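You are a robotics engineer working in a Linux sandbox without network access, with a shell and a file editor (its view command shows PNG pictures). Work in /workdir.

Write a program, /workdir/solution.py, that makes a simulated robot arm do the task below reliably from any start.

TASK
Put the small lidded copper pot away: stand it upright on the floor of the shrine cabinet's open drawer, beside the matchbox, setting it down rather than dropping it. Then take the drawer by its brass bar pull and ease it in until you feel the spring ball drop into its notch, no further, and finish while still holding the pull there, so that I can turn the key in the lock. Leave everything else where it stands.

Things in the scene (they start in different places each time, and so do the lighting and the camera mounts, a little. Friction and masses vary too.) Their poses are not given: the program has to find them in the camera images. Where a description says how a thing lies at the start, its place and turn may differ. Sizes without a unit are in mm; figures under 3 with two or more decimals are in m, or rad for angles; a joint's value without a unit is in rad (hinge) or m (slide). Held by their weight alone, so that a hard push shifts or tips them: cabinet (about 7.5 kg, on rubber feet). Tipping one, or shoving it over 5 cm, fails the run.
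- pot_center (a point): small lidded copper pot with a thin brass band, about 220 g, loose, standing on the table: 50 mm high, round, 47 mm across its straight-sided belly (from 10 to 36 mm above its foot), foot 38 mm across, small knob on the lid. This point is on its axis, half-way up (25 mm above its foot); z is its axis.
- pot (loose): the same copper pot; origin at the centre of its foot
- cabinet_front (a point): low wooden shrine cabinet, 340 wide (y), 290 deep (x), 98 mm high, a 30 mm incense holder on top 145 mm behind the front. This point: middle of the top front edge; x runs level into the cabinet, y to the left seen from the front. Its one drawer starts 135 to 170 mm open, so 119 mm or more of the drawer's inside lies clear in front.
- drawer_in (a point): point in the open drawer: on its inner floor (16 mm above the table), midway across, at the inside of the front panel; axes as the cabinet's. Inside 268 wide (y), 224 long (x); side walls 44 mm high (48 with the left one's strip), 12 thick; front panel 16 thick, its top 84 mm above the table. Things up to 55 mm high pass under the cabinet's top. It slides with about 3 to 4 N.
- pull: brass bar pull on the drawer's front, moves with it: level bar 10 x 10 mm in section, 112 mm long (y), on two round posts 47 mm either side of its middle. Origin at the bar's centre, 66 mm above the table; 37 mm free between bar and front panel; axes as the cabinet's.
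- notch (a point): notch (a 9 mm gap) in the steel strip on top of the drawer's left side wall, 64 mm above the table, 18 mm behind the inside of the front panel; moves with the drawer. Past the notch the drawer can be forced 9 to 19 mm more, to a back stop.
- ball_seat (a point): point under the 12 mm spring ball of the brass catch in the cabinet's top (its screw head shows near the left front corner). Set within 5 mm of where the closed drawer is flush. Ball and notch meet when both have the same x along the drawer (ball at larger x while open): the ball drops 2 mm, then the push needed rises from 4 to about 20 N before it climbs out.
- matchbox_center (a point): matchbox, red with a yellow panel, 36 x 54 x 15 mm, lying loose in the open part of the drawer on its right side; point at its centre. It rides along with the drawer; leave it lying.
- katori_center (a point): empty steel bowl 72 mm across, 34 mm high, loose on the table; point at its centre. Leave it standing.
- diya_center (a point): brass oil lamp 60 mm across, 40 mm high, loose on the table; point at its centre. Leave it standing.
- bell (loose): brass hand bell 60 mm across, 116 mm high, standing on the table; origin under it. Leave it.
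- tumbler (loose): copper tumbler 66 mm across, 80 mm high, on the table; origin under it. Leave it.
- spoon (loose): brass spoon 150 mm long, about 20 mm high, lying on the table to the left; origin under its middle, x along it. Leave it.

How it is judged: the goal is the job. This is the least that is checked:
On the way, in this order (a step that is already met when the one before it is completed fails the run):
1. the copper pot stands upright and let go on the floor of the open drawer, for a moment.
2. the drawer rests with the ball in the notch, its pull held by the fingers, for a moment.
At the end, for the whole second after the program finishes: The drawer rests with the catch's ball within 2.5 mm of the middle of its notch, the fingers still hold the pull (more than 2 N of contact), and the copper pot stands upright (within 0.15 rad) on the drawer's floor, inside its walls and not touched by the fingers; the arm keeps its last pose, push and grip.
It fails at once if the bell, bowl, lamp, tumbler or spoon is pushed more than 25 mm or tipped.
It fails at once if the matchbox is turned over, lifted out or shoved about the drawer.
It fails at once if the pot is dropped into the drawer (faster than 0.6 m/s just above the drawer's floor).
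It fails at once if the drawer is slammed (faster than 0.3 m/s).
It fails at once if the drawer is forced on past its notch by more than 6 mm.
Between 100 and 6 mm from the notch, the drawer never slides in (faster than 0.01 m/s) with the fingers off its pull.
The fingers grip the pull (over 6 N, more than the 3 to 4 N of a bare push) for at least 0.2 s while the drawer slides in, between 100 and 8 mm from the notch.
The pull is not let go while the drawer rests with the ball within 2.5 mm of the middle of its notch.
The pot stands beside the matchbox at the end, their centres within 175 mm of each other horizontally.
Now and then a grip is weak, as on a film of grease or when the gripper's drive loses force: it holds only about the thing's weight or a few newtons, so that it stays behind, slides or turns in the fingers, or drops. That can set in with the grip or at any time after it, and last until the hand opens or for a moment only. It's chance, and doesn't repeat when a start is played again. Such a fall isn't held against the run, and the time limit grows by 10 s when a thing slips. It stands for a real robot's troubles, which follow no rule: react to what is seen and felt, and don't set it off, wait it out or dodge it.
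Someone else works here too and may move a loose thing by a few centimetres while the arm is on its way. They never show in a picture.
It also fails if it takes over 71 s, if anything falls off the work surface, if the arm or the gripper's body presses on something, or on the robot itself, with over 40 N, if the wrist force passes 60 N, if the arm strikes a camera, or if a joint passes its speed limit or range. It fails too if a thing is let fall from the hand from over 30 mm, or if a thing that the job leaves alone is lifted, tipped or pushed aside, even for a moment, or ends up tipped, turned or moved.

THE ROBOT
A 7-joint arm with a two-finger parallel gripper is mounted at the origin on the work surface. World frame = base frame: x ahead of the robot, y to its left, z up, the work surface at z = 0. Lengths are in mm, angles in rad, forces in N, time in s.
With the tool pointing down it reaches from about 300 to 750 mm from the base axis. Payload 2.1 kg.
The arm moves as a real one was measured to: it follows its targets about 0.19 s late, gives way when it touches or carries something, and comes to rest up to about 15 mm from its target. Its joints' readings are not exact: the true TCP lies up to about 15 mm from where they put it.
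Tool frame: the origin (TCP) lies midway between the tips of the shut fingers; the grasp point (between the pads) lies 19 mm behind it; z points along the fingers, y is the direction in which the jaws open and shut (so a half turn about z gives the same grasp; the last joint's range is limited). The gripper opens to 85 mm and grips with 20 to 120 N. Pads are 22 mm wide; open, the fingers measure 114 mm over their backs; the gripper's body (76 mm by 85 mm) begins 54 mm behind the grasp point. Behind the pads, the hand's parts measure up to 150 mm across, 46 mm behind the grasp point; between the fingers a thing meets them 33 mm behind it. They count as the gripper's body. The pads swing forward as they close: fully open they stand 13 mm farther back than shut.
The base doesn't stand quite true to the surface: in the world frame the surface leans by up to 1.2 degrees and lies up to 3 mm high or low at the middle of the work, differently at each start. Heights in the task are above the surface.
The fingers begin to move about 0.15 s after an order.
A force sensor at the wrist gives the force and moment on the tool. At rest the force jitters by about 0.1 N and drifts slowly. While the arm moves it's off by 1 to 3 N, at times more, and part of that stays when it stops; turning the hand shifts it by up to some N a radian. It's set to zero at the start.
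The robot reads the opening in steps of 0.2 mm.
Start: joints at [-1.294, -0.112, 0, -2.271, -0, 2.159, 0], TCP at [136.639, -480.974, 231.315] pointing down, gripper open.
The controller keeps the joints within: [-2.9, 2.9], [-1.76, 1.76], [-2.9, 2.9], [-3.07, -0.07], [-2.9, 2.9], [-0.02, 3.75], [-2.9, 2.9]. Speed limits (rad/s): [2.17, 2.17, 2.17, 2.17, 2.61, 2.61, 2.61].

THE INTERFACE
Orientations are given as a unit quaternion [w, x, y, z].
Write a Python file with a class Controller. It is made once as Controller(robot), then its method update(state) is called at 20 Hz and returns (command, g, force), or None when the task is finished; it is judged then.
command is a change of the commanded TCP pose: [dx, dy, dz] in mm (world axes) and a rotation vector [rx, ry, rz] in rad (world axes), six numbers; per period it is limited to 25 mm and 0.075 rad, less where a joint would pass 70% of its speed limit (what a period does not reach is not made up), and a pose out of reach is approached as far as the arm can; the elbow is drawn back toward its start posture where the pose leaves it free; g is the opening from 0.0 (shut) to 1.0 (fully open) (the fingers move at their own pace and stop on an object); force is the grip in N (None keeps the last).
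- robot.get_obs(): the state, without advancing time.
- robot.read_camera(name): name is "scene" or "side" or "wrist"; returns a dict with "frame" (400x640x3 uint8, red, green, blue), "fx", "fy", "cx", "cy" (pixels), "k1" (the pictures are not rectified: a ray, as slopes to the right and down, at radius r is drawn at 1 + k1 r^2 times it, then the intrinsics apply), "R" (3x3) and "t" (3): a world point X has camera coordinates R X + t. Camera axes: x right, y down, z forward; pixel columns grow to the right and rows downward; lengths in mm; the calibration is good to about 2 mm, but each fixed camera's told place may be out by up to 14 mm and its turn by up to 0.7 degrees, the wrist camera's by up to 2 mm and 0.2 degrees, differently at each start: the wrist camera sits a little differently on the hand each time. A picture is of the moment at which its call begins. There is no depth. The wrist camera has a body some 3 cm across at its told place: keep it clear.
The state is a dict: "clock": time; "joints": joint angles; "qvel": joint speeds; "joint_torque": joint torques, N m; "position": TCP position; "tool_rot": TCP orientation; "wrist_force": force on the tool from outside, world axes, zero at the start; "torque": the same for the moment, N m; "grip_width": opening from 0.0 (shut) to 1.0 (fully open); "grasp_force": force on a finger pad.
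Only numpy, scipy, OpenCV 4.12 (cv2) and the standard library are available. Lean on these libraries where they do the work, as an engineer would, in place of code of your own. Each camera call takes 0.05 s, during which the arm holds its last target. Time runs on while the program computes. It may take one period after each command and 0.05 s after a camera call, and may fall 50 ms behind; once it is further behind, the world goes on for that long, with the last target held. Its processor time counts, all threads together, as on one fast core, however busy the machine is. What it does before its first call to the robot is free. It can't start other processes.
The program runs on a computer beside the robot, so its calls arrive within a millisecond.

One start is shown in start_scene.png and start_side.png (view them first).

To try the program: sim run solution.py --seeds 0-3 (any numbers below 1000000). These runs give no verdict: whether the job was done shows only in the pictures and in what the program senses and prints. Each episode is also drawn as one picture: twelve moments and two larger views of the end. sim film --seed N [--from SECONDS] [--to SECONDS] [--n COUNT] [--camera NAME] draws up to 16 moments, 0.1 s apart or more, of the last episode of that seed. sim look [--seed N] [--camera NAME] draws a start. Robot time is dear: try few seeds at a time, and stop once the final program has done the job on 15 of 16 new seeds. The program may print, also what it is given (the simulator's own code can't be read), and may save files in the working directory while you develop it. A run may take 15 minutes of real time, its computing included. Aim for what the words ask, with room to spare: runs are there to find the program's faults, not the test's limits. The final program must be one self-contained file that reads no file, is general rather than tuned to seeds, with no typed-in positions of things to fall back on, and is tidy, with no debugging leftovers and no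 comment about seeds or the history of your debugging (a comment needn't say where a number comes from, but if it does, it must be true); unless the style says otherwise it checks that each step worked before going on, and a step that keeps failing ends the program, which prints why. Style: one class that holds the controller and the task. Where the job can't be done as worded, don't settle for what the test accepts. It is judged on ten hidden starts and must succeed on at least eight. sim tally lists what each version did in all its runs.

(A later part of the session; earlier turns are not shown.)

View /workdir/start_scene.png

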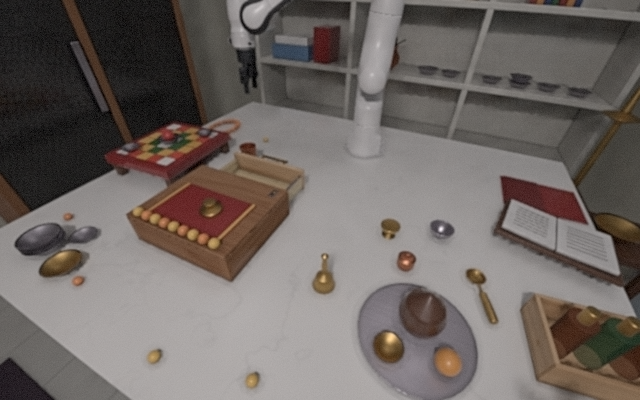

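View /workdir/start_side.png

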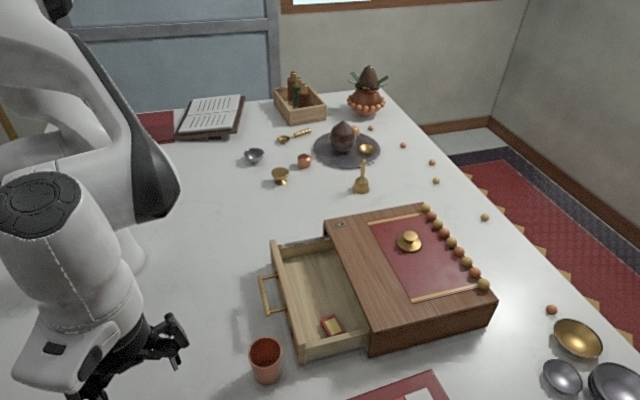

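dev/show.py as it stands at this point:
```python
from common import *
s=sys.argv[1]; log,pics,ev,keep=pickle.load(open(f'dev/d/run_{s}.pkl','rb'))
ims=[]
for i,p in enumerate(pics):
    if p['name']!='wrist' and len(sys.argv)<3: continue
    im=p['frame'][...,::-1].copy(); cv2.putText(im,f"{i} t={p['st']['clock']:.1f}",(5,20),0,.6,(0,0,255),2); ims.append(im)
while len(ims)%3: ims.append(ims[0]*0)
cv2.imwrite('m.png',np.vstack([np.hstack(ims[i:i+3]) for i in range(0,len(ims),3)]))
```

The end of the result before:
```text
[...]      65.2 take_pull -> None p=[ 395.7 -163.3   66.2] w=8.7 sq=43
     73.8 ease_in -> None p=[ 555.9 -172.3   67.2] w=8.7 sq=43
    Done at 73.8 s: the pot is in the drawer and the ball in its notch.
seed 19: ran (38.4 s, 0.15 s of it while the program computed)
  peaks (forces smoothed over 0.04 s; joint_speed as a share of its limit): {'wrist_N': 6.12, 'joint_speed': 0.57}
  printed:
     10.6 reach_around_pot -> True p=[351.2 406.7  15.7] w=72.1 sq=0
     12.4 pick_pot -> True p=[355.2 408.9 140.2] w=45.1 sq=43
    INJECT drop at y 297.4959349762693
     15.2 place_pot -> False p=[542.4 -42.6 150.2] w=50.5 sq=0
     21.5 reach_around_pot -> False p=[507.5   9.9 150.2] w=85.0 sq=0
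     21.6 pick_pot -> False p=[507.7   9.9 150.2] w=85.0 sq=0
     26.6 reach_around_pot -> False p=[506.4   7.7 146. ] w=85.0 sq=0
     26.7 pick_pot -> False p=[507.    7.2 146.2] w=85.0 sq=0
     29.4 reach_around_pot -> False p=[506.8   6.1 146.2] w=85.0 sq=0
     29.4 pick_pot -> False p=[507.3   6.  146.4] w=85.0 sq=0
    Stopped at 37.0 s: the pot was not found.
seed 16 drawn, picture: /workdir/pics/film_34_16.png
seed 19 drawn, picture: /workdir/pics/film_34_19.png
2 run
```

```bash
cd /workdir; grep -A60 "^seed 19: ran" dev/last.txt | grep -E "fit_[uf]|reach"; python3 dev/show.py 19; sim film --seed 16 --from 32 --to 44 --n 12 --camera scene
```

View /workdir/m.png

```text
      6.5 fit_upright -> (array([356.49, 407.5 ,  24.22]), np.float64(1.0)) 
      6.5 fit_fallen -> (array([358.08, 410.33,  24.28]), array([ 0.41,  0.49, -0.77]), np.float64(1.2313963243468724)) 
      8.0 fit_upright -> (array([353.49, 407.9 ,  28.39]), np.float64(1.0)) 
      8.0 fit_fallen -> (array([350.35, 411.05,  24.22]), array([-0.63,  0.11, -0.77]), np.float64(1.2630924438137339)) 
      9.2 fit_upright -> (array([352.24, 408.21,  30.34]), np.float64(1.0)) 
      9.2 fit_fallen -> (array([352.46, 412.4 ,  28.39]), array([ 0.06,  0.63, -0.77]), np.float64(1.0654925555726322)) 
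     10.6 reach_around_pot -> True p=[351.2 406.7  15.7] w=72.1 sq=0
     16.4 fit_upright -> (array([516.27,   0.25,  23.28]), np.float64(0.5087719298245614)) 
     16.4 fit_fallen -> (array([508.49,   5.54,  24.28]), array([-0.52,  0.37, -0.77]), np.float64(2.72972562736735)) 
     17.8 fit_upright -> (array([505.33,   6.22,  23.98]), np.float64(0.71875)) 
     17.8 fit_fallen -> (array([508.83,   5.12,  24.28]), array([ 0.87, -0.5 ,  0.  ]), np.float64(0.7420589920254058)) 
     21.5 fit_upright -> (array([502.66,   9.35,  19.16]), np.float64(0.875)) 
     21.5 fit_fallen -> (array([507.62,   6.2 ,  24.28]), array([ 0.52, -0.37, -0.77]), np.float64(1.0924295154525103)) 
     21.5 reach_around_pot -> False p=[507.5   9.9 150.2] w=85.0 sq=0
     25.2 fit_upright -> (array([508.  ,   4.31,  23.78]), np.float64(0.8135593220338984)) 
     25.2 fit_fallen -> (array([511.7 ,   3.75,  24.28]), array([ 0.87, -0.5 ,  0.  ]), np.float64(1.8403961012643524)) 
     26.6 fit_upright -> (array([518.93,   1.1 ,  16.12]), np.float64(0.7857142857142857)) 
     26.6 fit_fallen -> (array([514.08,   4.6 ,  23.78]), array([ 0.87, -0.5 ,  0.  ]), np.float64(2.4728498233825973)) 
     26.6 reach_around_pot -> False p=[506.4   7.7 146. ] w=85.0 sq=0
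     28.1 fit_upright -> (array([508.21,   4.21,  24.18]), np.float64(0.8103448275862069)) 
     28.1 fit_fallen -> (array([512.11,   3.93,  24.28]), array([ 0.87, -0.5 ,  0.  ]), np.float64(1.9554990732475865)) 
     29.4 fit_upright -> (array([520.  ,   0.61,  16.55]), np.float64(0.7321428571428571)) 
     29.4 fit_fallen -> (array([514.52,   4.18,  24.18]), array([ 0.87, -0.5 ,  0.  ]), np.float64(2.81368321832834)) 
     29.4 reach_around_pot -> False p=[506.8   6.1 146.2] w=85.0 sq=0
     30.8 fit_upright -> (array([514.87,   1.83,  23.97]), np.float64(0.6379310344827587)) 
     30.8 fit_fallen -> (array([507.89,   6.36,  24.28]), array([-0.52,  0.37, -0.77]), np.float64(2.161137036334478)) 
     31.5 fit_upright -> (array([509.17,   4.69,  24.07]), np.float64(0.8)) 
     31.5 fit_fallen -> (array([507.29,   6.88,  24.28]), array([-0.55,  0.32, -0.77]), np.float64(1.9782776654187695)) 
picture: /workdir/pics/part_0_16.png
```

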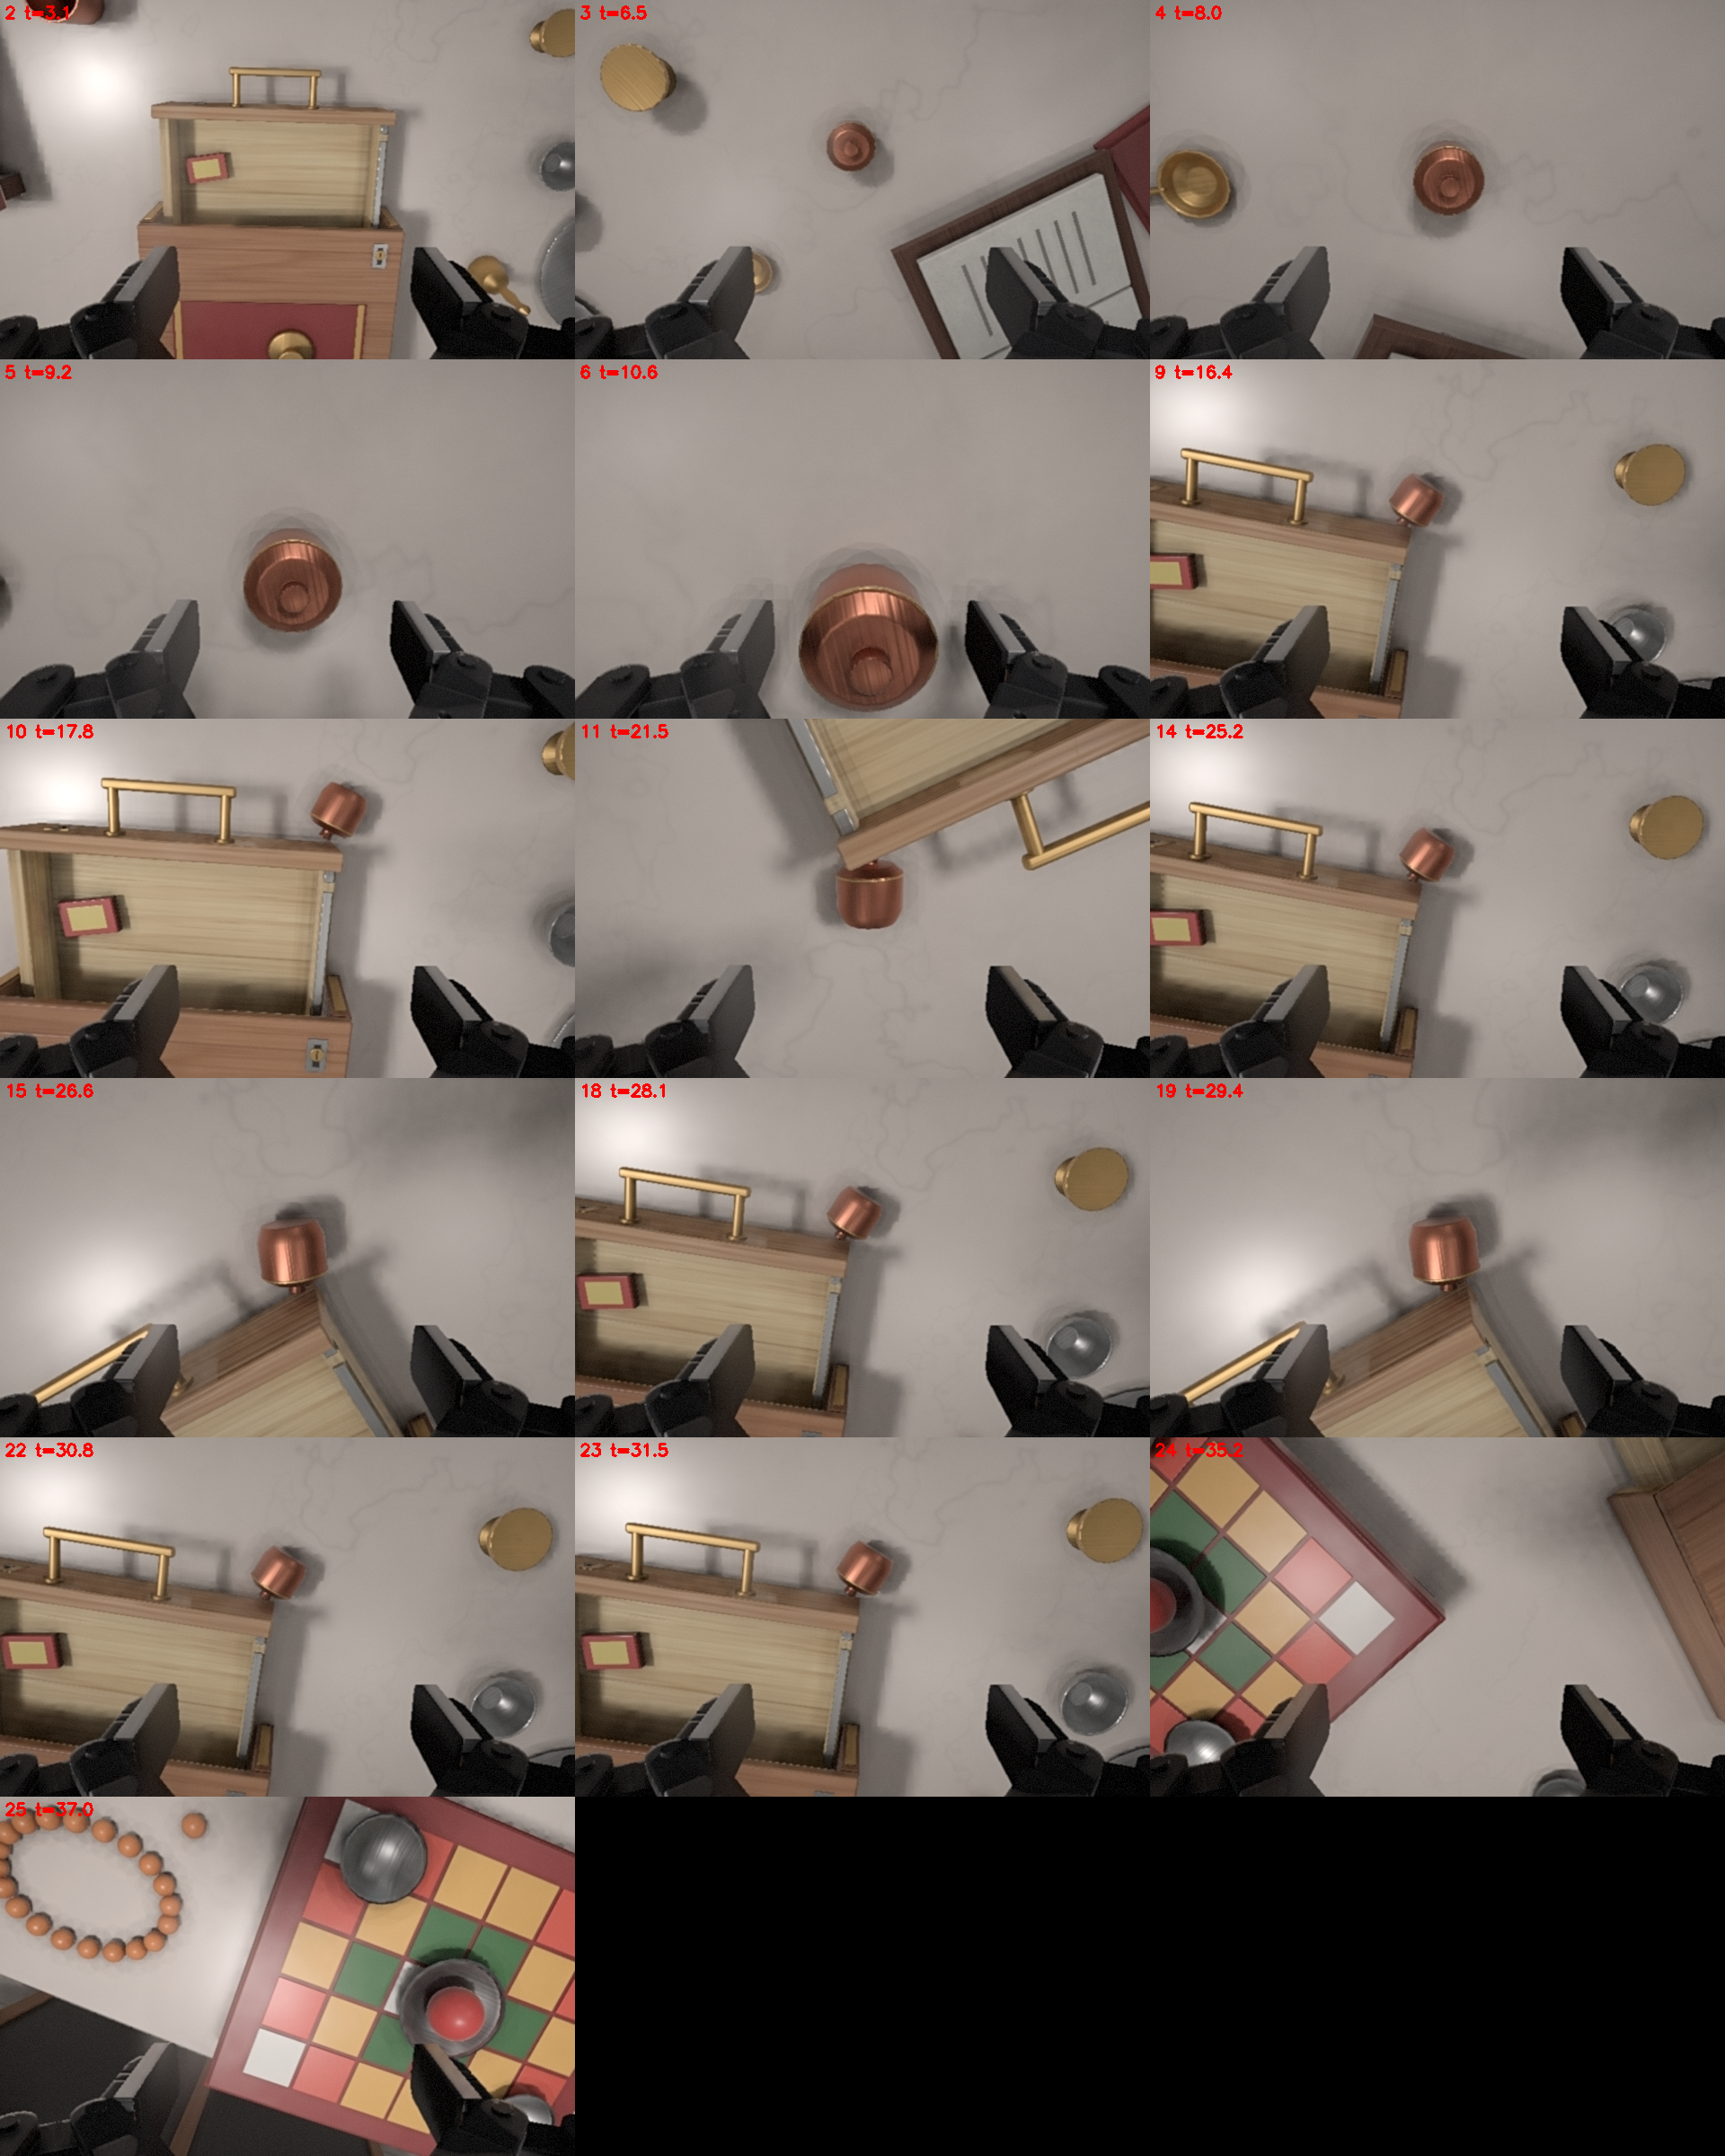

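View /workdir/pics/part_0_16.png

```bash
cd /workdir; sed -n 1,215p solution.py; awk 'length>100' solution.py; wc -l solution.py
```

```bash
cd /workdir; sed -n '/ the task$/,$p' solution.py
```

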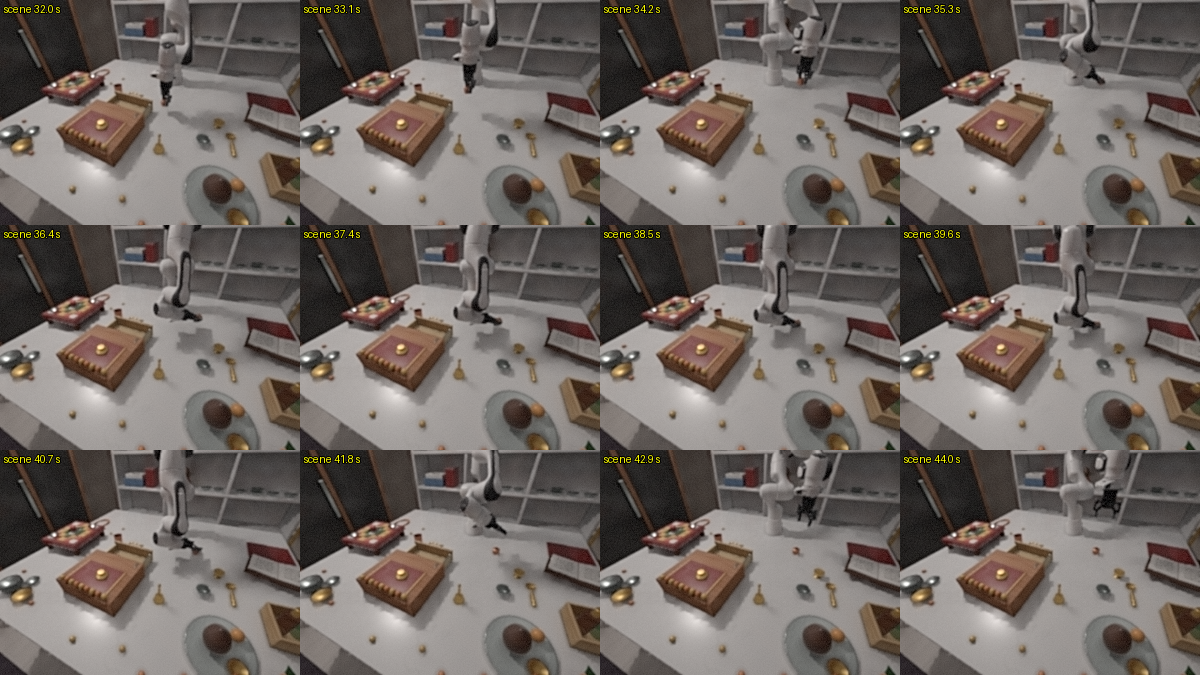

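```text
"""Put the copper pot into the shrine cabinet's drawer, then ease the drawer in to its notch.

Lengths are in mm, angles in rad, forces in N, times in s, hues in degrees. The fixed cameras
say roughly where things are, the wrist camera measures them from close by, and the wrist
force tells when the pot is down and when the ball is in its notch. The task is a generator
that yields one command per control period.
"""
from collections import deque

import cv2
import numpy as np
from scipy.optimize import least_squares
from scipy.spatial.transform import Rotation

PERIOD = 0.05
LAG_PERIODS = 4
UP = np.array([0.0, 0.0, 1.0])
JAW_SPAN = 85.0
ATTEMPTS = 6
ACCELERATION, TURN_SPEED = 1200.0, 1.2
TRIM_GAIN = 0.13
TRIM_STEP = np.repeat([6.0, 0.03], 3)
TRIM_LIMIT = np.repeat([20.0, 0.08], 3)
# The arm's links (modified Denavit-Hartenberg a, d, alpha), and its springs and joint friction
# in SI units, as a model that reproduces how it trails its targets.
LINKS = ((0, 333, 0), (0, 0, -90), (0, 316, 90), (82.5, 0, 90), (-82.5, 384, -90), (0, 0, 90),
         (88, 0, 90))
TOOL_STIFFNESS = np.diag([330.0, 330.0, 330.0, 11.0, 11.0, 11.0])
JOINT_STIFFNESS = np.diag([40.0, 30.0, 50.0, 25.0, 35.0, 25.0, 10.0])
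JOINT_FRICTION = np.array([0.45, 0.7, 0.1, 0.7, 0.55, 0.55, 0.3])
TO_SI = np.repeat([0.001, 1.0], 3)

# Cabinet frame: origin on the table under the middle of the front edge, x inward, y left.
CABINET_HALF_WIDTH, CABINET_DEPTH, CABINET_TOP = 170.0, 290.0, 98.0
CLOTH_SIZE, CLOTH_X = (160.0, 232.0), 190.0
# Drawer frame: the same axes, origin on the table under the front panel's outer face.
PANEL_THICKNESS, PANEL_HALF_WIDTH, PANEL_TOP = 16.0, 149.0, 84.0
INNER_HALF_WIDTH, WALL_THICKNESS, WALL_TOP, FLOOR = 134.0, 12.0, 60.0, 16.0
BAR_X, BAR_Z, BAR_HALF_LENGTH, BAR_SIZE, POST_Y = -42.0, 66.0, 56.0, 10.0, 47.0
MATCHBOX_HEIGHT, MATCHBOX_AREA = 15.0, 36.0 * 54.0

POT_WIDTH = 47.0
POT_PROFILE = ((19.0, 0.0), (23.5, 10.0), (23.5, 36.0), (17.0, 41.0), (6.5, 50.0))  # radius, z
POT_MIDDLE, POT_RIM = 25.0, 36.0
FALLEN_SLOPES = (0.0, -0.88)  # of its axis: lying on its belly, or on its rim and knob
BOWL_RADIUS, BOWL_HEIGHT = 36.0, 34.0

POT_GAP, PULL_GAP = 72.0, 36.0  # openings of the jaws on the way in and out
CARRY_HEIGHT = 150.0
RIGHTING_PITCH = 1.15  # leaves a lying pot so near upright that it settles onto its foot
FIRM_GRIP = 15.0
NOTCH_WINDOW = 15.0  # how far from flush, as measured, the notch can lie


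class Controller:
    def __init__(self, robot):
        self.robot = robot
        self.task = self.run()
        self.white = {}
        self.opening, self.grip = 1.0, 40.0
        self.goal = None
        self.forces = deque(maxlen=3)
        self.drawer = None  # x, y, z, yaw and distance open
        self.matchbox = None  # x, y in the drawer frame
        self.ground = None  # height of the pot's foot where it was picked up
        self.foot_drop = None  # how far the held pot's foot is below the TCP
        self.unloaded = None  # wrist force just before the pull was gripped

    def update(self, state):
        self.clock = state["clock"]
        self.p = np.array(state["position"], float)
        self.R = Rotation.from_quat(np.roll(state["tool_rot"], -1))
        self.joints = state["joints"]
        self.width = state["grip_width"] * JAW_SPAN
        self.squeeze = state["grasp_force"]
        self.forces.append(np.array(state["wrist_force"], float))
        self.force = np.mean(self.forces, axis=0)
        if self.goal is None:
            tool_x = self.R.apply((1, 0, 0))
            self.goal = np.r_[self.p, self.bearing(tool_x), 0.0, 0.0]
            self.recent = deque([self.goal.copy()], maxlen=LAG_PERIODS)
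            self.sent_p, self.sent_R = self.p, self.R
            self.trim, self.sliding = np.zeros(6), np.zeros(7)
        try:
            return next(self.task, None)
        except RuntimeError as reason:
            print(f"Stopped at {self.clock:.1f} s: {reason}.")
            return None

    # ------------------------------------------------------------------ moving

    @staticmethod
    def pose(position, yaw, pitch=0.0, roll=0.0):
        """A tool pose; with no pitch or roll the tool points down, its x axis at the given yaw."""
        return np.r_[position, yaw, pitch, roll]

    @staticmethod
    def rotation(pose):
        return Rotation.from_euler("ZYX", pose[3:] + (0, 0, np.pi))

    @staticmethod
    def bearing(point):
        return np.arctan2(point[1], point[0])

    def error(self, pose):
        return np.r_[pose[:3] - self.p, (self.rotation(pose) * self.R.inv()).as_rotvec()]

    def difference(self, a, b):
        return np.r_[a[:3] - b[:3], (self.rotation(a) * self.rotation(b).inv()).as_rotvec()]

    def jacobian(self):
        """The tool's twist per joint speed, in SI units."""
        twists = [(alpha, np.degrees(q)) for (_, _, alpha), q in zip(LINKS, self.joints)]
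        R, origin, origins, axes = np.eye(3), np.zeros(3), [], []
        for (a, d, _), turn in zip(LINKS, Rotation.from_euler("XZ", twists, True).as_matrix()):
            origin, R = origin + a * R[:, 0], R @ turn
            origin = origin + d * R[:, 2]
            origins.append(origin)
            axes.append(R[:, 2])
        return np.c_[np.cross(axes, self.p - origins) / 1000, axes].T

    def friction_lead(self):
        """How far the target must lead the tool to overcome the friction in the joints."""
        J = self.jacobian()
        joint_step = np.linalg.pinv(J) @ (self.difference(self.goal, self.recent[-1]) * TO_SI)
        self.sliding = np.clip(self.sliding + joint_step / 0.002, -1, 1)
        stiffness = J.T @ TOOL_STIFFNESS @ J + JOINT_STIFFNESS
        return J @ np.linalg.solve(stiffness, JOINT_FRICTION * self.sliding) / TO_SI

    def step(self, gain=0.0):
        """One period's command toward the goal. The trim takes up the arm's standing error."""
        error, travel = self.error(self.recent[0]), self.goal[:3] - self.recent[0][:3]
        error[:3] -= travel * (travel @ error[:3]) / (travel @ travel + 0.1)
        self.trim = np.clip(self.trim + gain * np.clip(error, -TRIM_STEP, TRIM_STEP),
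                            -TRIM_LIMIT, TRIM_LIMIT)
        offset = self.trim + self.friction_lead()
        self.recent.append(self.goal.copy())
        p = self.goal[:3] + offset[:3]
        R = Rotation.from_rotvec(offset[3:]) * self.rotation(self.goal)
        command = np.r_[p - self.sent_p, (R * self.sent_R.inv()).as_rotvec()]
        self.sent_p, self.sent_R = p, R
        return command, self.opening, self.grip

    def wait(self, seconds):
        for _ in range(round(seconds / PERIOD)):
            yield self.step()

    def move(self, pose, speed=380.0, stop=None):
        """Go straight to a pose at up to the given speed. False if stop() cut the move short."""
        start = self.goal.copy()
        distance, swing = np.linalg.norm(pose[:3] - start[:3]), self.bearing(pose) - self.bearing(start)
        turn = max(np.linalg.norm(pose[3:] - start[3:]), abs(pose[3] - start[3] - swing))
        seconds = max(1.5 * distance / speed, 1.5 * turn / TURN_SPEED,
                      np.sqrt(6 * distance / ACCELERATION), np.sqrt(turn / 2), PERIOD)
        for u in np.linspace(0, 1, int(np.ceil(seconds / PERIOD)) + 1)[1:]:
            if stop and stop():
                return False
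            self.goal = start + (pose - start) * u * u * (3 - 2 * u)
            yield self.step(TRIM_GAIN if speed <= 200 else 0.0)
        return True

    def settle(self, tolerance=1.5, stop=None):
        """Let the arm come to rest at the goal. False if stop() cut the wait short."""
        for count in range(30):
            if stop and stop():
                return False
            before = self.p
            yield self.step(TRIM_GAIN if count >= LAG_PERIODS else 0.0)
            error = self.error(self.goal)
            if (count > LAG_PERIODS and np.linalg.norm(self.p - before) < 0.5
                    and np.linalg.norm(error[:3]) < tolerance
                    and np.linalg.norm(error[3:]) < 0.012 * tolerance):
                break
        return True

    def go(self, pose, speed=380.0, tolerance=1.5, stop=None):
        return ((yield from self.move(pose, speed, stop))
                and (yield from self.settle(tolerance, stop)))

    def raised(self, z):
        """The goal with its height changed to z."""
        return np.r_[self.goal[:2], z, self.goal[3:]]

    def bump_guard(self, limit=8.0):
        """A test for the wrist force having changed from its present value by over the limit."""
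        rest = self.force
        return lambda: np.linalg.norm(self.force - rest) > limit

    def set_jaws(self, gap):
        """Order an opening and wait until the fingers have stopped."""
        self.opening = gap / JAW_SPAN
        yield from self.wait(0.25)
        for _ in range(30):
            before = self.width
            yield from self.wait(0.1)
            if abs(self.width - before) < 0.3:
                break

    # ------------------------------------------------------------------ cameras

    def look(self, name):
        """A picture with its calibration, white-balanced on the grey surfaces in view."""
        view = dict(self.robot.read_camera(name), name=name)
        view["R"], view["t"] = np.asarray(view["R"]), np.asarray(view["t"])
        view["eye"] = -view["R"].T @ view["t"]
        rgb = cv2.GaussianBlur(view["frame"].astype(np.float32), (0, 0), 0.8)
        if name not in self.white:
            pixels = rgb[::4, ::4].reshape(-1, 3)
            top = pixels.max(1)
            grey = pixels[(np.ptp(pixels, axis=1) < 0.2 * top) & (top > 70) & (top < 240)]
            self.white[name] = np.median(grey / grey.mean(1, keepdims=True), axis=0)
        view["rgb"] = rgb / (255 * self.white[name])
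        hue, view["sat"], view["val"] = cv2.split(cv2.cvtColor(view["rgb"], cv2.COLOR_RGB2HSV))
        view["hue"] = np.where(hue > 180, hue - 360, hue)
        view["clear"] = np.ones(hue.shape, np.uint8)
        distance, swing = np.linalg.norm(pose[:3] - start[:3]), self.bearing(pose) - self.bearing(start)
825 solution.py
```

```text
    # ------------------------------------------------------------------ the task

    def run(self):
        yield self.step()
        views = [self.look("scene"), self.look("side")]
        places = self.likely_pots(views)
        yield from self.locate_drawer(views)
        yield from self.put_pot_away(places)
        yield from self.take_pull()
        yield from self.ease_in()
        print(f"Done at {self.clock:.1f} s: the pot is in the drawer and the ball in its notch.")

    def locate_drawer(self, views):
        guess = self.spot_drawer(views)
        if guess is None:
            raise RuntimeError("the cabinet was not seen")
        for x, y in ((40, 0), (10, 30), (70, -30)):
            yield from self.go(self.pose(self.to_world(guess, (x, y, 420)), guess[3]), tolerance=15)
            view = self.look("wrist")
            self.drawer = self.fit_drawer(view, self.search_drawer(view, guess, 60, 0.1))
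            if self.drawer is not None:
                self.matchbox = self.find_matchbox(view)
                if self.matchbox is not None:
                    return
        raise RuntimeError("the drawer and its matchbox were not recognised")

    def in_drawer(self, point):
        x, y, _ = self.to_drawer(self.drawer, point)
        return PANEL_THICKNESS < x < self.drawer[4] and abs(y) < INNER_HALF_WIDTH

    def resting_at(self, point):
        """Where the pot's centre would be if it stood on whatever is under the point."""
        x, y, _ = self.to_drawer(self.drawer, point)
        on_cabinet = 0 < x - self.drawer[4] < CABINET_DEPTH and abs(y) < CABINET_HALF_WIDTH
        level = CABINET_TOP if on_cabinet else FLOOR if self.in_drawer(point) else 0.0
        return np.r_[point[:2], self.drawer[2] + level + POT_MIDDLE]

    def beside_matchbox(self, pot):
        """Whether an upright pot is in the drawer, next to the matchbox but not on it."""
        return (self.in_drawer(pot)
                and 45 < np.linalg.norm(self.to_drawer(self.drawer, pot)[:2] - self.matchbox) < 150)

    def put_pot_away(self, places):
        for _ in range(ATTEMPTS):
            pot, axis, yaw = yield from self.locate_pot(places)
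            upright = axis is UP
            if upright and self.beside_matchbox(pot):
                return
            if (yield from self.pick_pot(pot, upright, yaw)):
                if not upright:
                    yield from self.stand_pot_up()
                elif (yield from self.place_pot()):
                    return
            places = self.likely_pots([self.look("scene"), self.look("side")])
            seen_nearby = bool(places) and np.linalg.norm((places[0] - self.p)[:2]) < 250
            places.insert(1 if seen_nearby else 0, self.p)
        raise RuntimeError("the pot could not be put into the drawer")

    def locate_pot(self, places):
        """Look at each likely place from above: the pot's centre and axis, and a yaw to grip it."""
        for place in map(self.resting_at, places[:4]):
            bearing = self.bearing(place)
            ahead = np.array([np.cos(bearing), np.sin(bearing), 0.0])
            yield from self.go(self.pose(place + 10 * ahead + 240 * UP, bearing), tolerance=15)
            view = self.look("wrist")
            pot, axis = self.measure_pot(view, place, 110)
            if axis is UP:
                return pot, axis, self.free_yaw(view, pot)
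            if axis is not None:
                # The camera goes on the lid's side, as nearly as the last joint's range allows.
                turn = self.bearing(self.to_drawer((0, 0, 0, bearing), -axis))
                return pot, axis, bearing + np.clip(turn, -2.65, 2.65)
        raise RuntimeError("the pot was not found")

    def pick_pot(self, pot, upright, yaw):
        """Grip the pot's belly and lift it. False if that failed; the hand is then open and up."""
        clear_height = max(self.drawer[2] + CARRY_HEIGHT, pot[2] + 75)
        if (yield from self.reach_around_pot(pot, upright, yaw)):
            yield from self.set_jaws(0)
            held = self.width

            def slipping():
                return abs(self.width - held) > 2 or self.squeeze < FIRM_GRIP

            if abs(held - POT_WIDTH) < 6 and not slipping():
                if (yield from self.move(self.raised(clear_height), 150, slipping)):
                    return True
                yield from self.wait(0.6)
                yield from self.lower_pot(self.ground + self.foot_drop)
            yield from self.set_jaws(POT_GAP)
        yield from self.move(self.raised(clear_height), 200)
        return False

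    def reach_around_pot(self, pot, upright, yaw):
        """Come down around the pot, looking again on the way. False if it is not as it was."""
        self.opening = 1.0
        for height, speed, tolerance in ((125, 380, 8), (45, 140, 4)):
            yield from self.go(self.pose(pot + height * UP, yaw), speed, tolerance)
            pot, axis = self.measure_pot(self.look("wrist"), pot, 14)
            if pot is None or (axis is UP) != upright:
                return False
            self.opening = POT_GAP / JAW_SPAN
        if not (yield from self.go(self.pose(pot - 15 * UP, yaw), 100, 2, self.bump_guard())):
            return False
        self.ground = pot[2] - POT_MIDDLE
        self.foot_drop = self.p[2] - self.ground
        return any(np.linalg.norm(centre - pot) < 15
                   for _, centre, _ in self.spot_pots(self.look("wrist"), self.ground))

    def stand_pot_up(self):
        """Tip the hand until the fallen pot in it is foot down, and leave it on a clear patch."""
        point, yaw = self.free_patch([self.look("scene"), self.look("side")])
        above = np.r_[point[:2], self.goal[2]]
        touch = self.drawer[2] + POT_MIDDLE
        for pose in (self.pose(above, yaw), self.pose(above, yaw, RIGHTING_PITCH)):
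            if not (yield from self.move(pose, 300, self.hand_empty)):
                break
        else:
            yield from self.go(self.raised(touch + 35), 140, 7, self.hand_empty)
            yield from self.lower_pot(touch)
        yield from self.set_jaws(JAW_SPAN)
        yield from self.move(self.raised(above[2]), 200)
        yield from self.move(self.pose(self.goal[:3] + 40 * UP, self.goal[3]))

    def hand_empty(self):
        return self.width < 5

    def lower_pot(self, expected_z):
        """Lower the hand until the pot's weight is felt to go over to what is below it."""
        rest = self.force[2]
        while not self.hand_empty():
            if self.force[2] - rest > 3:
                yield from self.wait(0.25)
                if self.force[2] - rest > 2.5:
                    return
            if self.p[2] < expected_z - 18:
                raise RuntimeError("nothing was felt under the pot")
            self.goal[2] -= np.clip(1.5 * (self.p[2] - expected_z - 6), 18, 45) * PERIOD
            yield self.step(TRIM_GAIN)

    def place_pot(self):
        """Carry the pot to the drawer, set it down by feel and see that it stands there."""
        for _ in range(2):
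            matchbox = self.matchbox
            x = np.clip(matchbox[0], PANEL_THICKNESS + 48, self.drawer[4] - 65)
            target = self.to_world(self.drawer, (x, matchbox[1] + 100, FLOOR + self.foot_drop))
            above = self.pose(np.r_[target[:2], self.goal[2]], self.drawer[3])
            if not (yield from self.go(above, 300, 7, self.hand_empty)):
                self.opening = 1.0
                yield from self.wait(0.5)
                return False
            seen = self.find_matchbox(self.look("wrist"))
            if seen is None or not 15 < np.linalg.norm(seen - matchbox) < 70:
                break
            self.matchbox = seen
        yield from self.go(self.raised(target[2] + 45), 140, 7, self.hand_empty)
        yield from self.lower_pot(target[2])
        yield from self.set_jaws(POT_GAP)
        yield from self.go(self.raised(self.drawer[2] + 135), 200, 15)
        pot, axis = self.measure_pot(self.look("wrist"), self.resting_at(target), 60)
        return axis is UP and self.beside_matchbox(pot)

    def locate_pull(self):
        """Measure the drawer again, with the hand turned as it will hold the pull."""
        self.opening = 1.0
        for x, y, z in ((15, -10, 220), (0, 0, 260), (30, -25, 300)):
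            above = self.pose(self.to_world(self.drawer, (x, y, z)), self.drawer[3] - np.pi / 2)
            yield from self.go(above, tolerance=15)
            view = self.look("wrist")
            drawer = self.fit_drawer(view, self.search_drawer(view, self.drawer, 20, 0.02))
            if drawer is not None:
                self.drawer = drawer
                return
        raise RuntimeError("the pull was not recognised")

    def take_pull(self):
        """Grip the bar from above, one finger in front of it and one behind."""
        for _ in range(ATTEMPTS):
            yield from self.locate_pull()
            self.opening = PULL_GAP / JAW_SPAN
            hold = self.pose(self.to_world(self.drawer, (BAR_X, 0, BAR_Z - 9)),
                             self.drawer[3] - np.pi / 2)
            yield from self.go(hold + self.pose(58 * UP, 0), 200, 4)
            if (yield from self.go(hold, 100, 2, self.bump_guard())):
                if (yield from self.grip_pull()):
                    return
            yield from self.move(self.raised(hold[2] + 80), 200)
        raise RuntimeError("the pull could not be gripped")

    def pull_held(self):
        return abs(self.width - BAR_SIZE) < 4 and self.squeeze > FIRM_GRIP

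    def grip_pull(self):
        """Close on the bar, afresh if the grip is weak. False, with open jaws, if that fails."""
        for _ in range(2):
            self.unloaded = self.force
            yield from self.set_jaws(0)
            if self.pull_held():
                return True
            yield from self.set_jaws(PULL_GAP)
        return False

    def to_flush(self):
        """How far the drawer, held by its pull, has yet to go until its front is flush."""
        bar = self.to_drawer(self.drawer, self.p)[0] - (self.width - BAR_SIZE) / 2
        return self.drawer[4] + BAR_X - bar

    def ease_in(self):
        """Slide the drawer in, slowly at the end, and stop with the ball seated in the notch.

        The dropping ball draws the drawer in, so the push dips and the drawer jumps ahead.
        After that the drawer stands still while the push grows.
        """
        inward = self.to_world(self.drawer, (1, 0, 0)) - self.drawer[:3]
        pushes, places = deque(maxlen=16), deque(maxlen=8)
        speed, regrips, sliding_push, dropped = 0.0, 0, None, False
        while True:
            left, push = self.to_flush(), (self.unloaded - self.force) @ inward
            places.append(left)
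            if left > NOTCH_WINDOW + 5 and not self.pull_held():
                regrips += 1
                yield from self.wait(0.4)
                yield from self.go(np.r_[self.p, self.goal[3:]], tolerance=10)  # take the push off
                yield from self.set_jaws(BAR_SIZE + 12)
                if regrips > ATTEMPTS or not (yield from self.grip_pull()):
                    raise RuntimeError("the grip on the pull keeps failing")
                speed = 0.0
                continue
            near_notch = left < NOTCH_WINDOW + 3
            if not near_notch:
                pushes.append(push)
                sliding_push = np.median(pushes)
            else:
                dropped |= push < sliding_push - 2 or places[-4] - left > 3.5
                if dropped and push > sliding_push + 2.5 and np.ptp(places) < 0.5:
                    break
            if push > (sliding_push + 8 if near_notch else 20):
                raise RuntimeError(f"the drawer sticks {left:.0f} mm from flush")
            if left < -NOTCH_WINDOW:
                raise RuntimeError("the notch was not felt")
            speed = min(speed + 5, np.clip(1.5 * (left - NOTCH_WINDOW - 10), 8, 50))
            self.goal[:3] += speed * PERIOD * inward
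            yield self.step()
        yield from self.wait(0.6)
        if abs(self.to_flush() - left) > 1 or abs(self.width - BAR_SIZE) > 4:
            raise RuntimeError("the drawer did not stay held at its notch")
```

```bash
cd /workdir; python3 - <<'E'
s=open('solution.py').read()
def rep(a,b):
    global s
    assert s.count(a)==1,(a,s.count(a)); s=s.replace(a,b)
rep('''pitch=0.0, roll=0.0):
        """A tool pose; with no pitch or roll the tool points down, its x axis at the given yaw."""
        return np.r_[position, yaw, pitch, roll]''','''pitch=0.0):
        """A tool pose; with no pitch the tool points down, its x axis at the given yaw."""
        return np.r_[position, yaw, pitch]''')
rep('pose[3:] + (0, 0, np.pi))','(pose[3], pose[4], np.pi))')
rep('''            tool_x = self.R.apply((1, 0, 0))
            self.goal = np.r_[self.p, self.bearing(tool_x), 0.0, 0.0]
''','''            self.goal = self.pose(self.p, self.bearing(self.R.apply((1, 0, 0))))
''')
rep('''        distance, swing = np.linalg.norm(pose[:3] - start[:3]), self.bearing(pose) - self.bearing(start)
''','''        distance = np.linalg.norm(pose[:3] - start[:3])
        swing = self.bearing(pose) - self.bearing(start)
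''')
rep("BAR_X, BAR_Z, BAR_HALF_LENGTH, BAR_SIZE, POST_Y = -42.0, 66.0, 56.0, 10.0, 47.0","BAR_X, BAR_Z, BAR_SIZE, POST_Y = -42.0, 66.0, 10.0, 47.0")
rep("self.opening, self.grip = 1.0, 40.0","self.opening = 1.0")
rep("self.opening, self.grip\n","self.opening, GRIP\n")
rep("FIRM_GRIP = 15.0","GRIP, FIRM_GRIP = 40.0, 15.0  # the force ordered, and the least that counts as holding")
rep("def settle(self, tolerance=1.5, stop=None)","def settle(self, tolerance, stop)")
rep("def go(self, pose, speed=380.0, tolerance=1.5, stop=None)","def go(self, pose, speed=380.0, tolerance=15.0, stop=None)")
s=s.replace(", tolerance=15)",")").replace("135), 200, 15)","135), 200)")
rep('''        """Go straight to a pose at up to the given speed. False if stop() cut the move short."""''','''        """Go straight to a pose, trimming if the move is slow. False if stop() cut it short."""''')
rep("Denavit-Hartenberg a, d, alpha), and its springs and joint friction\n# in SI units, as a model that reproduces how it trails its targets.","Denavit-Hartenberg a, d and alpha in degrees), and its springs and\n# joint friction in SI units: an approximate model of how it trails its targets.")
rep('''            yield from self.go(hold + self.pose(58 * UP, 0), 200, 4)
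''','''            yield from self.go(self.pose(hold[:3] + 58 * UP, hold[3]), 200, 4)
''')
rep('''    def place_pot(self):
        """Carry the pot to the drawer, set it down by feel and see that it stands there."""
        for _ in range(2):''','''    def place_pot(self):
        """Carry the pot to the drawer, set it down by feel and see that it stands there."""
        for _ in range(2):  # aim a second time if the matchbox has been moved''')
open('solution.py','w').write(s)
E
awk 'length>100' solution.py; python3 -m pyflakes solution.py 2>&1 | head; sim run solution.py --seeds 100-107 | tee dev/f1.txt
```

```text
seed 100: ran (36.16 s, 0.21 s of it while the program computed)
  peaks (forces smoothed over 0.04 s; joint_speed as a share of its limit): {'wrist_N': 8.73, 'joint_speed': 0.44}
  printed:
    Done at 34.9 s: the pot is in the drawer and the ball in its notch.
seed 101: ran (34.66 s, 0.26 s of it while the program computed)
  peaks (forces smoothed over 0.04 s; joint_speed as a share of its limit): {'wrist_N': 9.11, 'joint_speed': 0.43}
  printed:
    Done at 33.4 s: the pot is in the drawer and the ball in its notch.
seed 102: ran (37.46 s, 0.26 s of it while the program computed)
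  peaks (forces smoothed over 0.04 s; joint_speed as a share of its limit): {'wrist_N': 8.12, 'joint_speed': 0.44}; upsets: ['pot was moved 26 mm at 6.4 s']
  printed:
    Done at 36.2 s: the pot is in the drawer and the ball in its notch.
seed 103: ran (37.88 s, 0.17 s of it while the program computed)
  peaks (forces smoothed over 0.04 s; joint_speed as a share of its limit): {'wrist_N': 8.56, 'joint_speed': 0.42}; upsets: ['pot was moved 18 mm at 6.1 s']
  printed:
    Done at 36.6 s: the pot is in the drawer and the ball in its notch.
seed 104: ran (33.43 s, 0.18 s of it while the program computed)
  peaks (forces smoothed over 0.04 s; joint_speed as a share of its limit): {'wrist_N': 7.84, 'joint_speed': 0.44}
  printed:
    Done at 32.1 s: the pot is in the drawer and the ball in its notch.
seed 105: ran (36.42 s, 0.17 s of it while the program computed)
  peaks (forces smoothed over 0.04 s; joint_speed as a share of its limit): {'wrist_N': 7.78, 'joint_speed': 0.43}; upsets: ['pot was moved 29 mm at 6.7 s']
  printed:
    Done at 35.1 s: the pot is in the drawer and the ball in its notch.
seed 106: ran (7.97 s, 0.57 s of it while the program computed)
  peaks (forces smoothed over 0.04 s; joint_speed as a share of its limit): {'wrist_N': 1.08, 'joint_speed': 0.25}
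  printed:
    Stopped at 6.4 s: the drawer and its matchbox were not recognised.
seed 107: ran (35.72 s, 0.22 s of it while the program computed)
  peaks (forces smoothed over 0.04 s; joint_speed as a share of its limit): {'wrist_N': 7.81, 'joint_speed': 0.42}
  printed:
    Done at 34.4 s: the pot is in the drawer and the ball in its notch.
seed 100 drawn, picture: /workdir/pics/film_42_100.png
seed 101 drawn, picture: /workdir/pics/film_42_101.png
seed 102 drawn, picture: /workdir/pics/film_42_102.png
seed 103 drawn, picture: /workdir/pics/film_42_103.png
seed 104 drawn, picture: /workdir/pics/film_42_104.png
seed 105 drawn, picture: /workdir/pics/film_42_105.png
seed 106 drawn, picture: /workdir/pics/film_42_106.png
seed 107 drawn, picture: /workdir/pics/film_42_107.png
8 run
```

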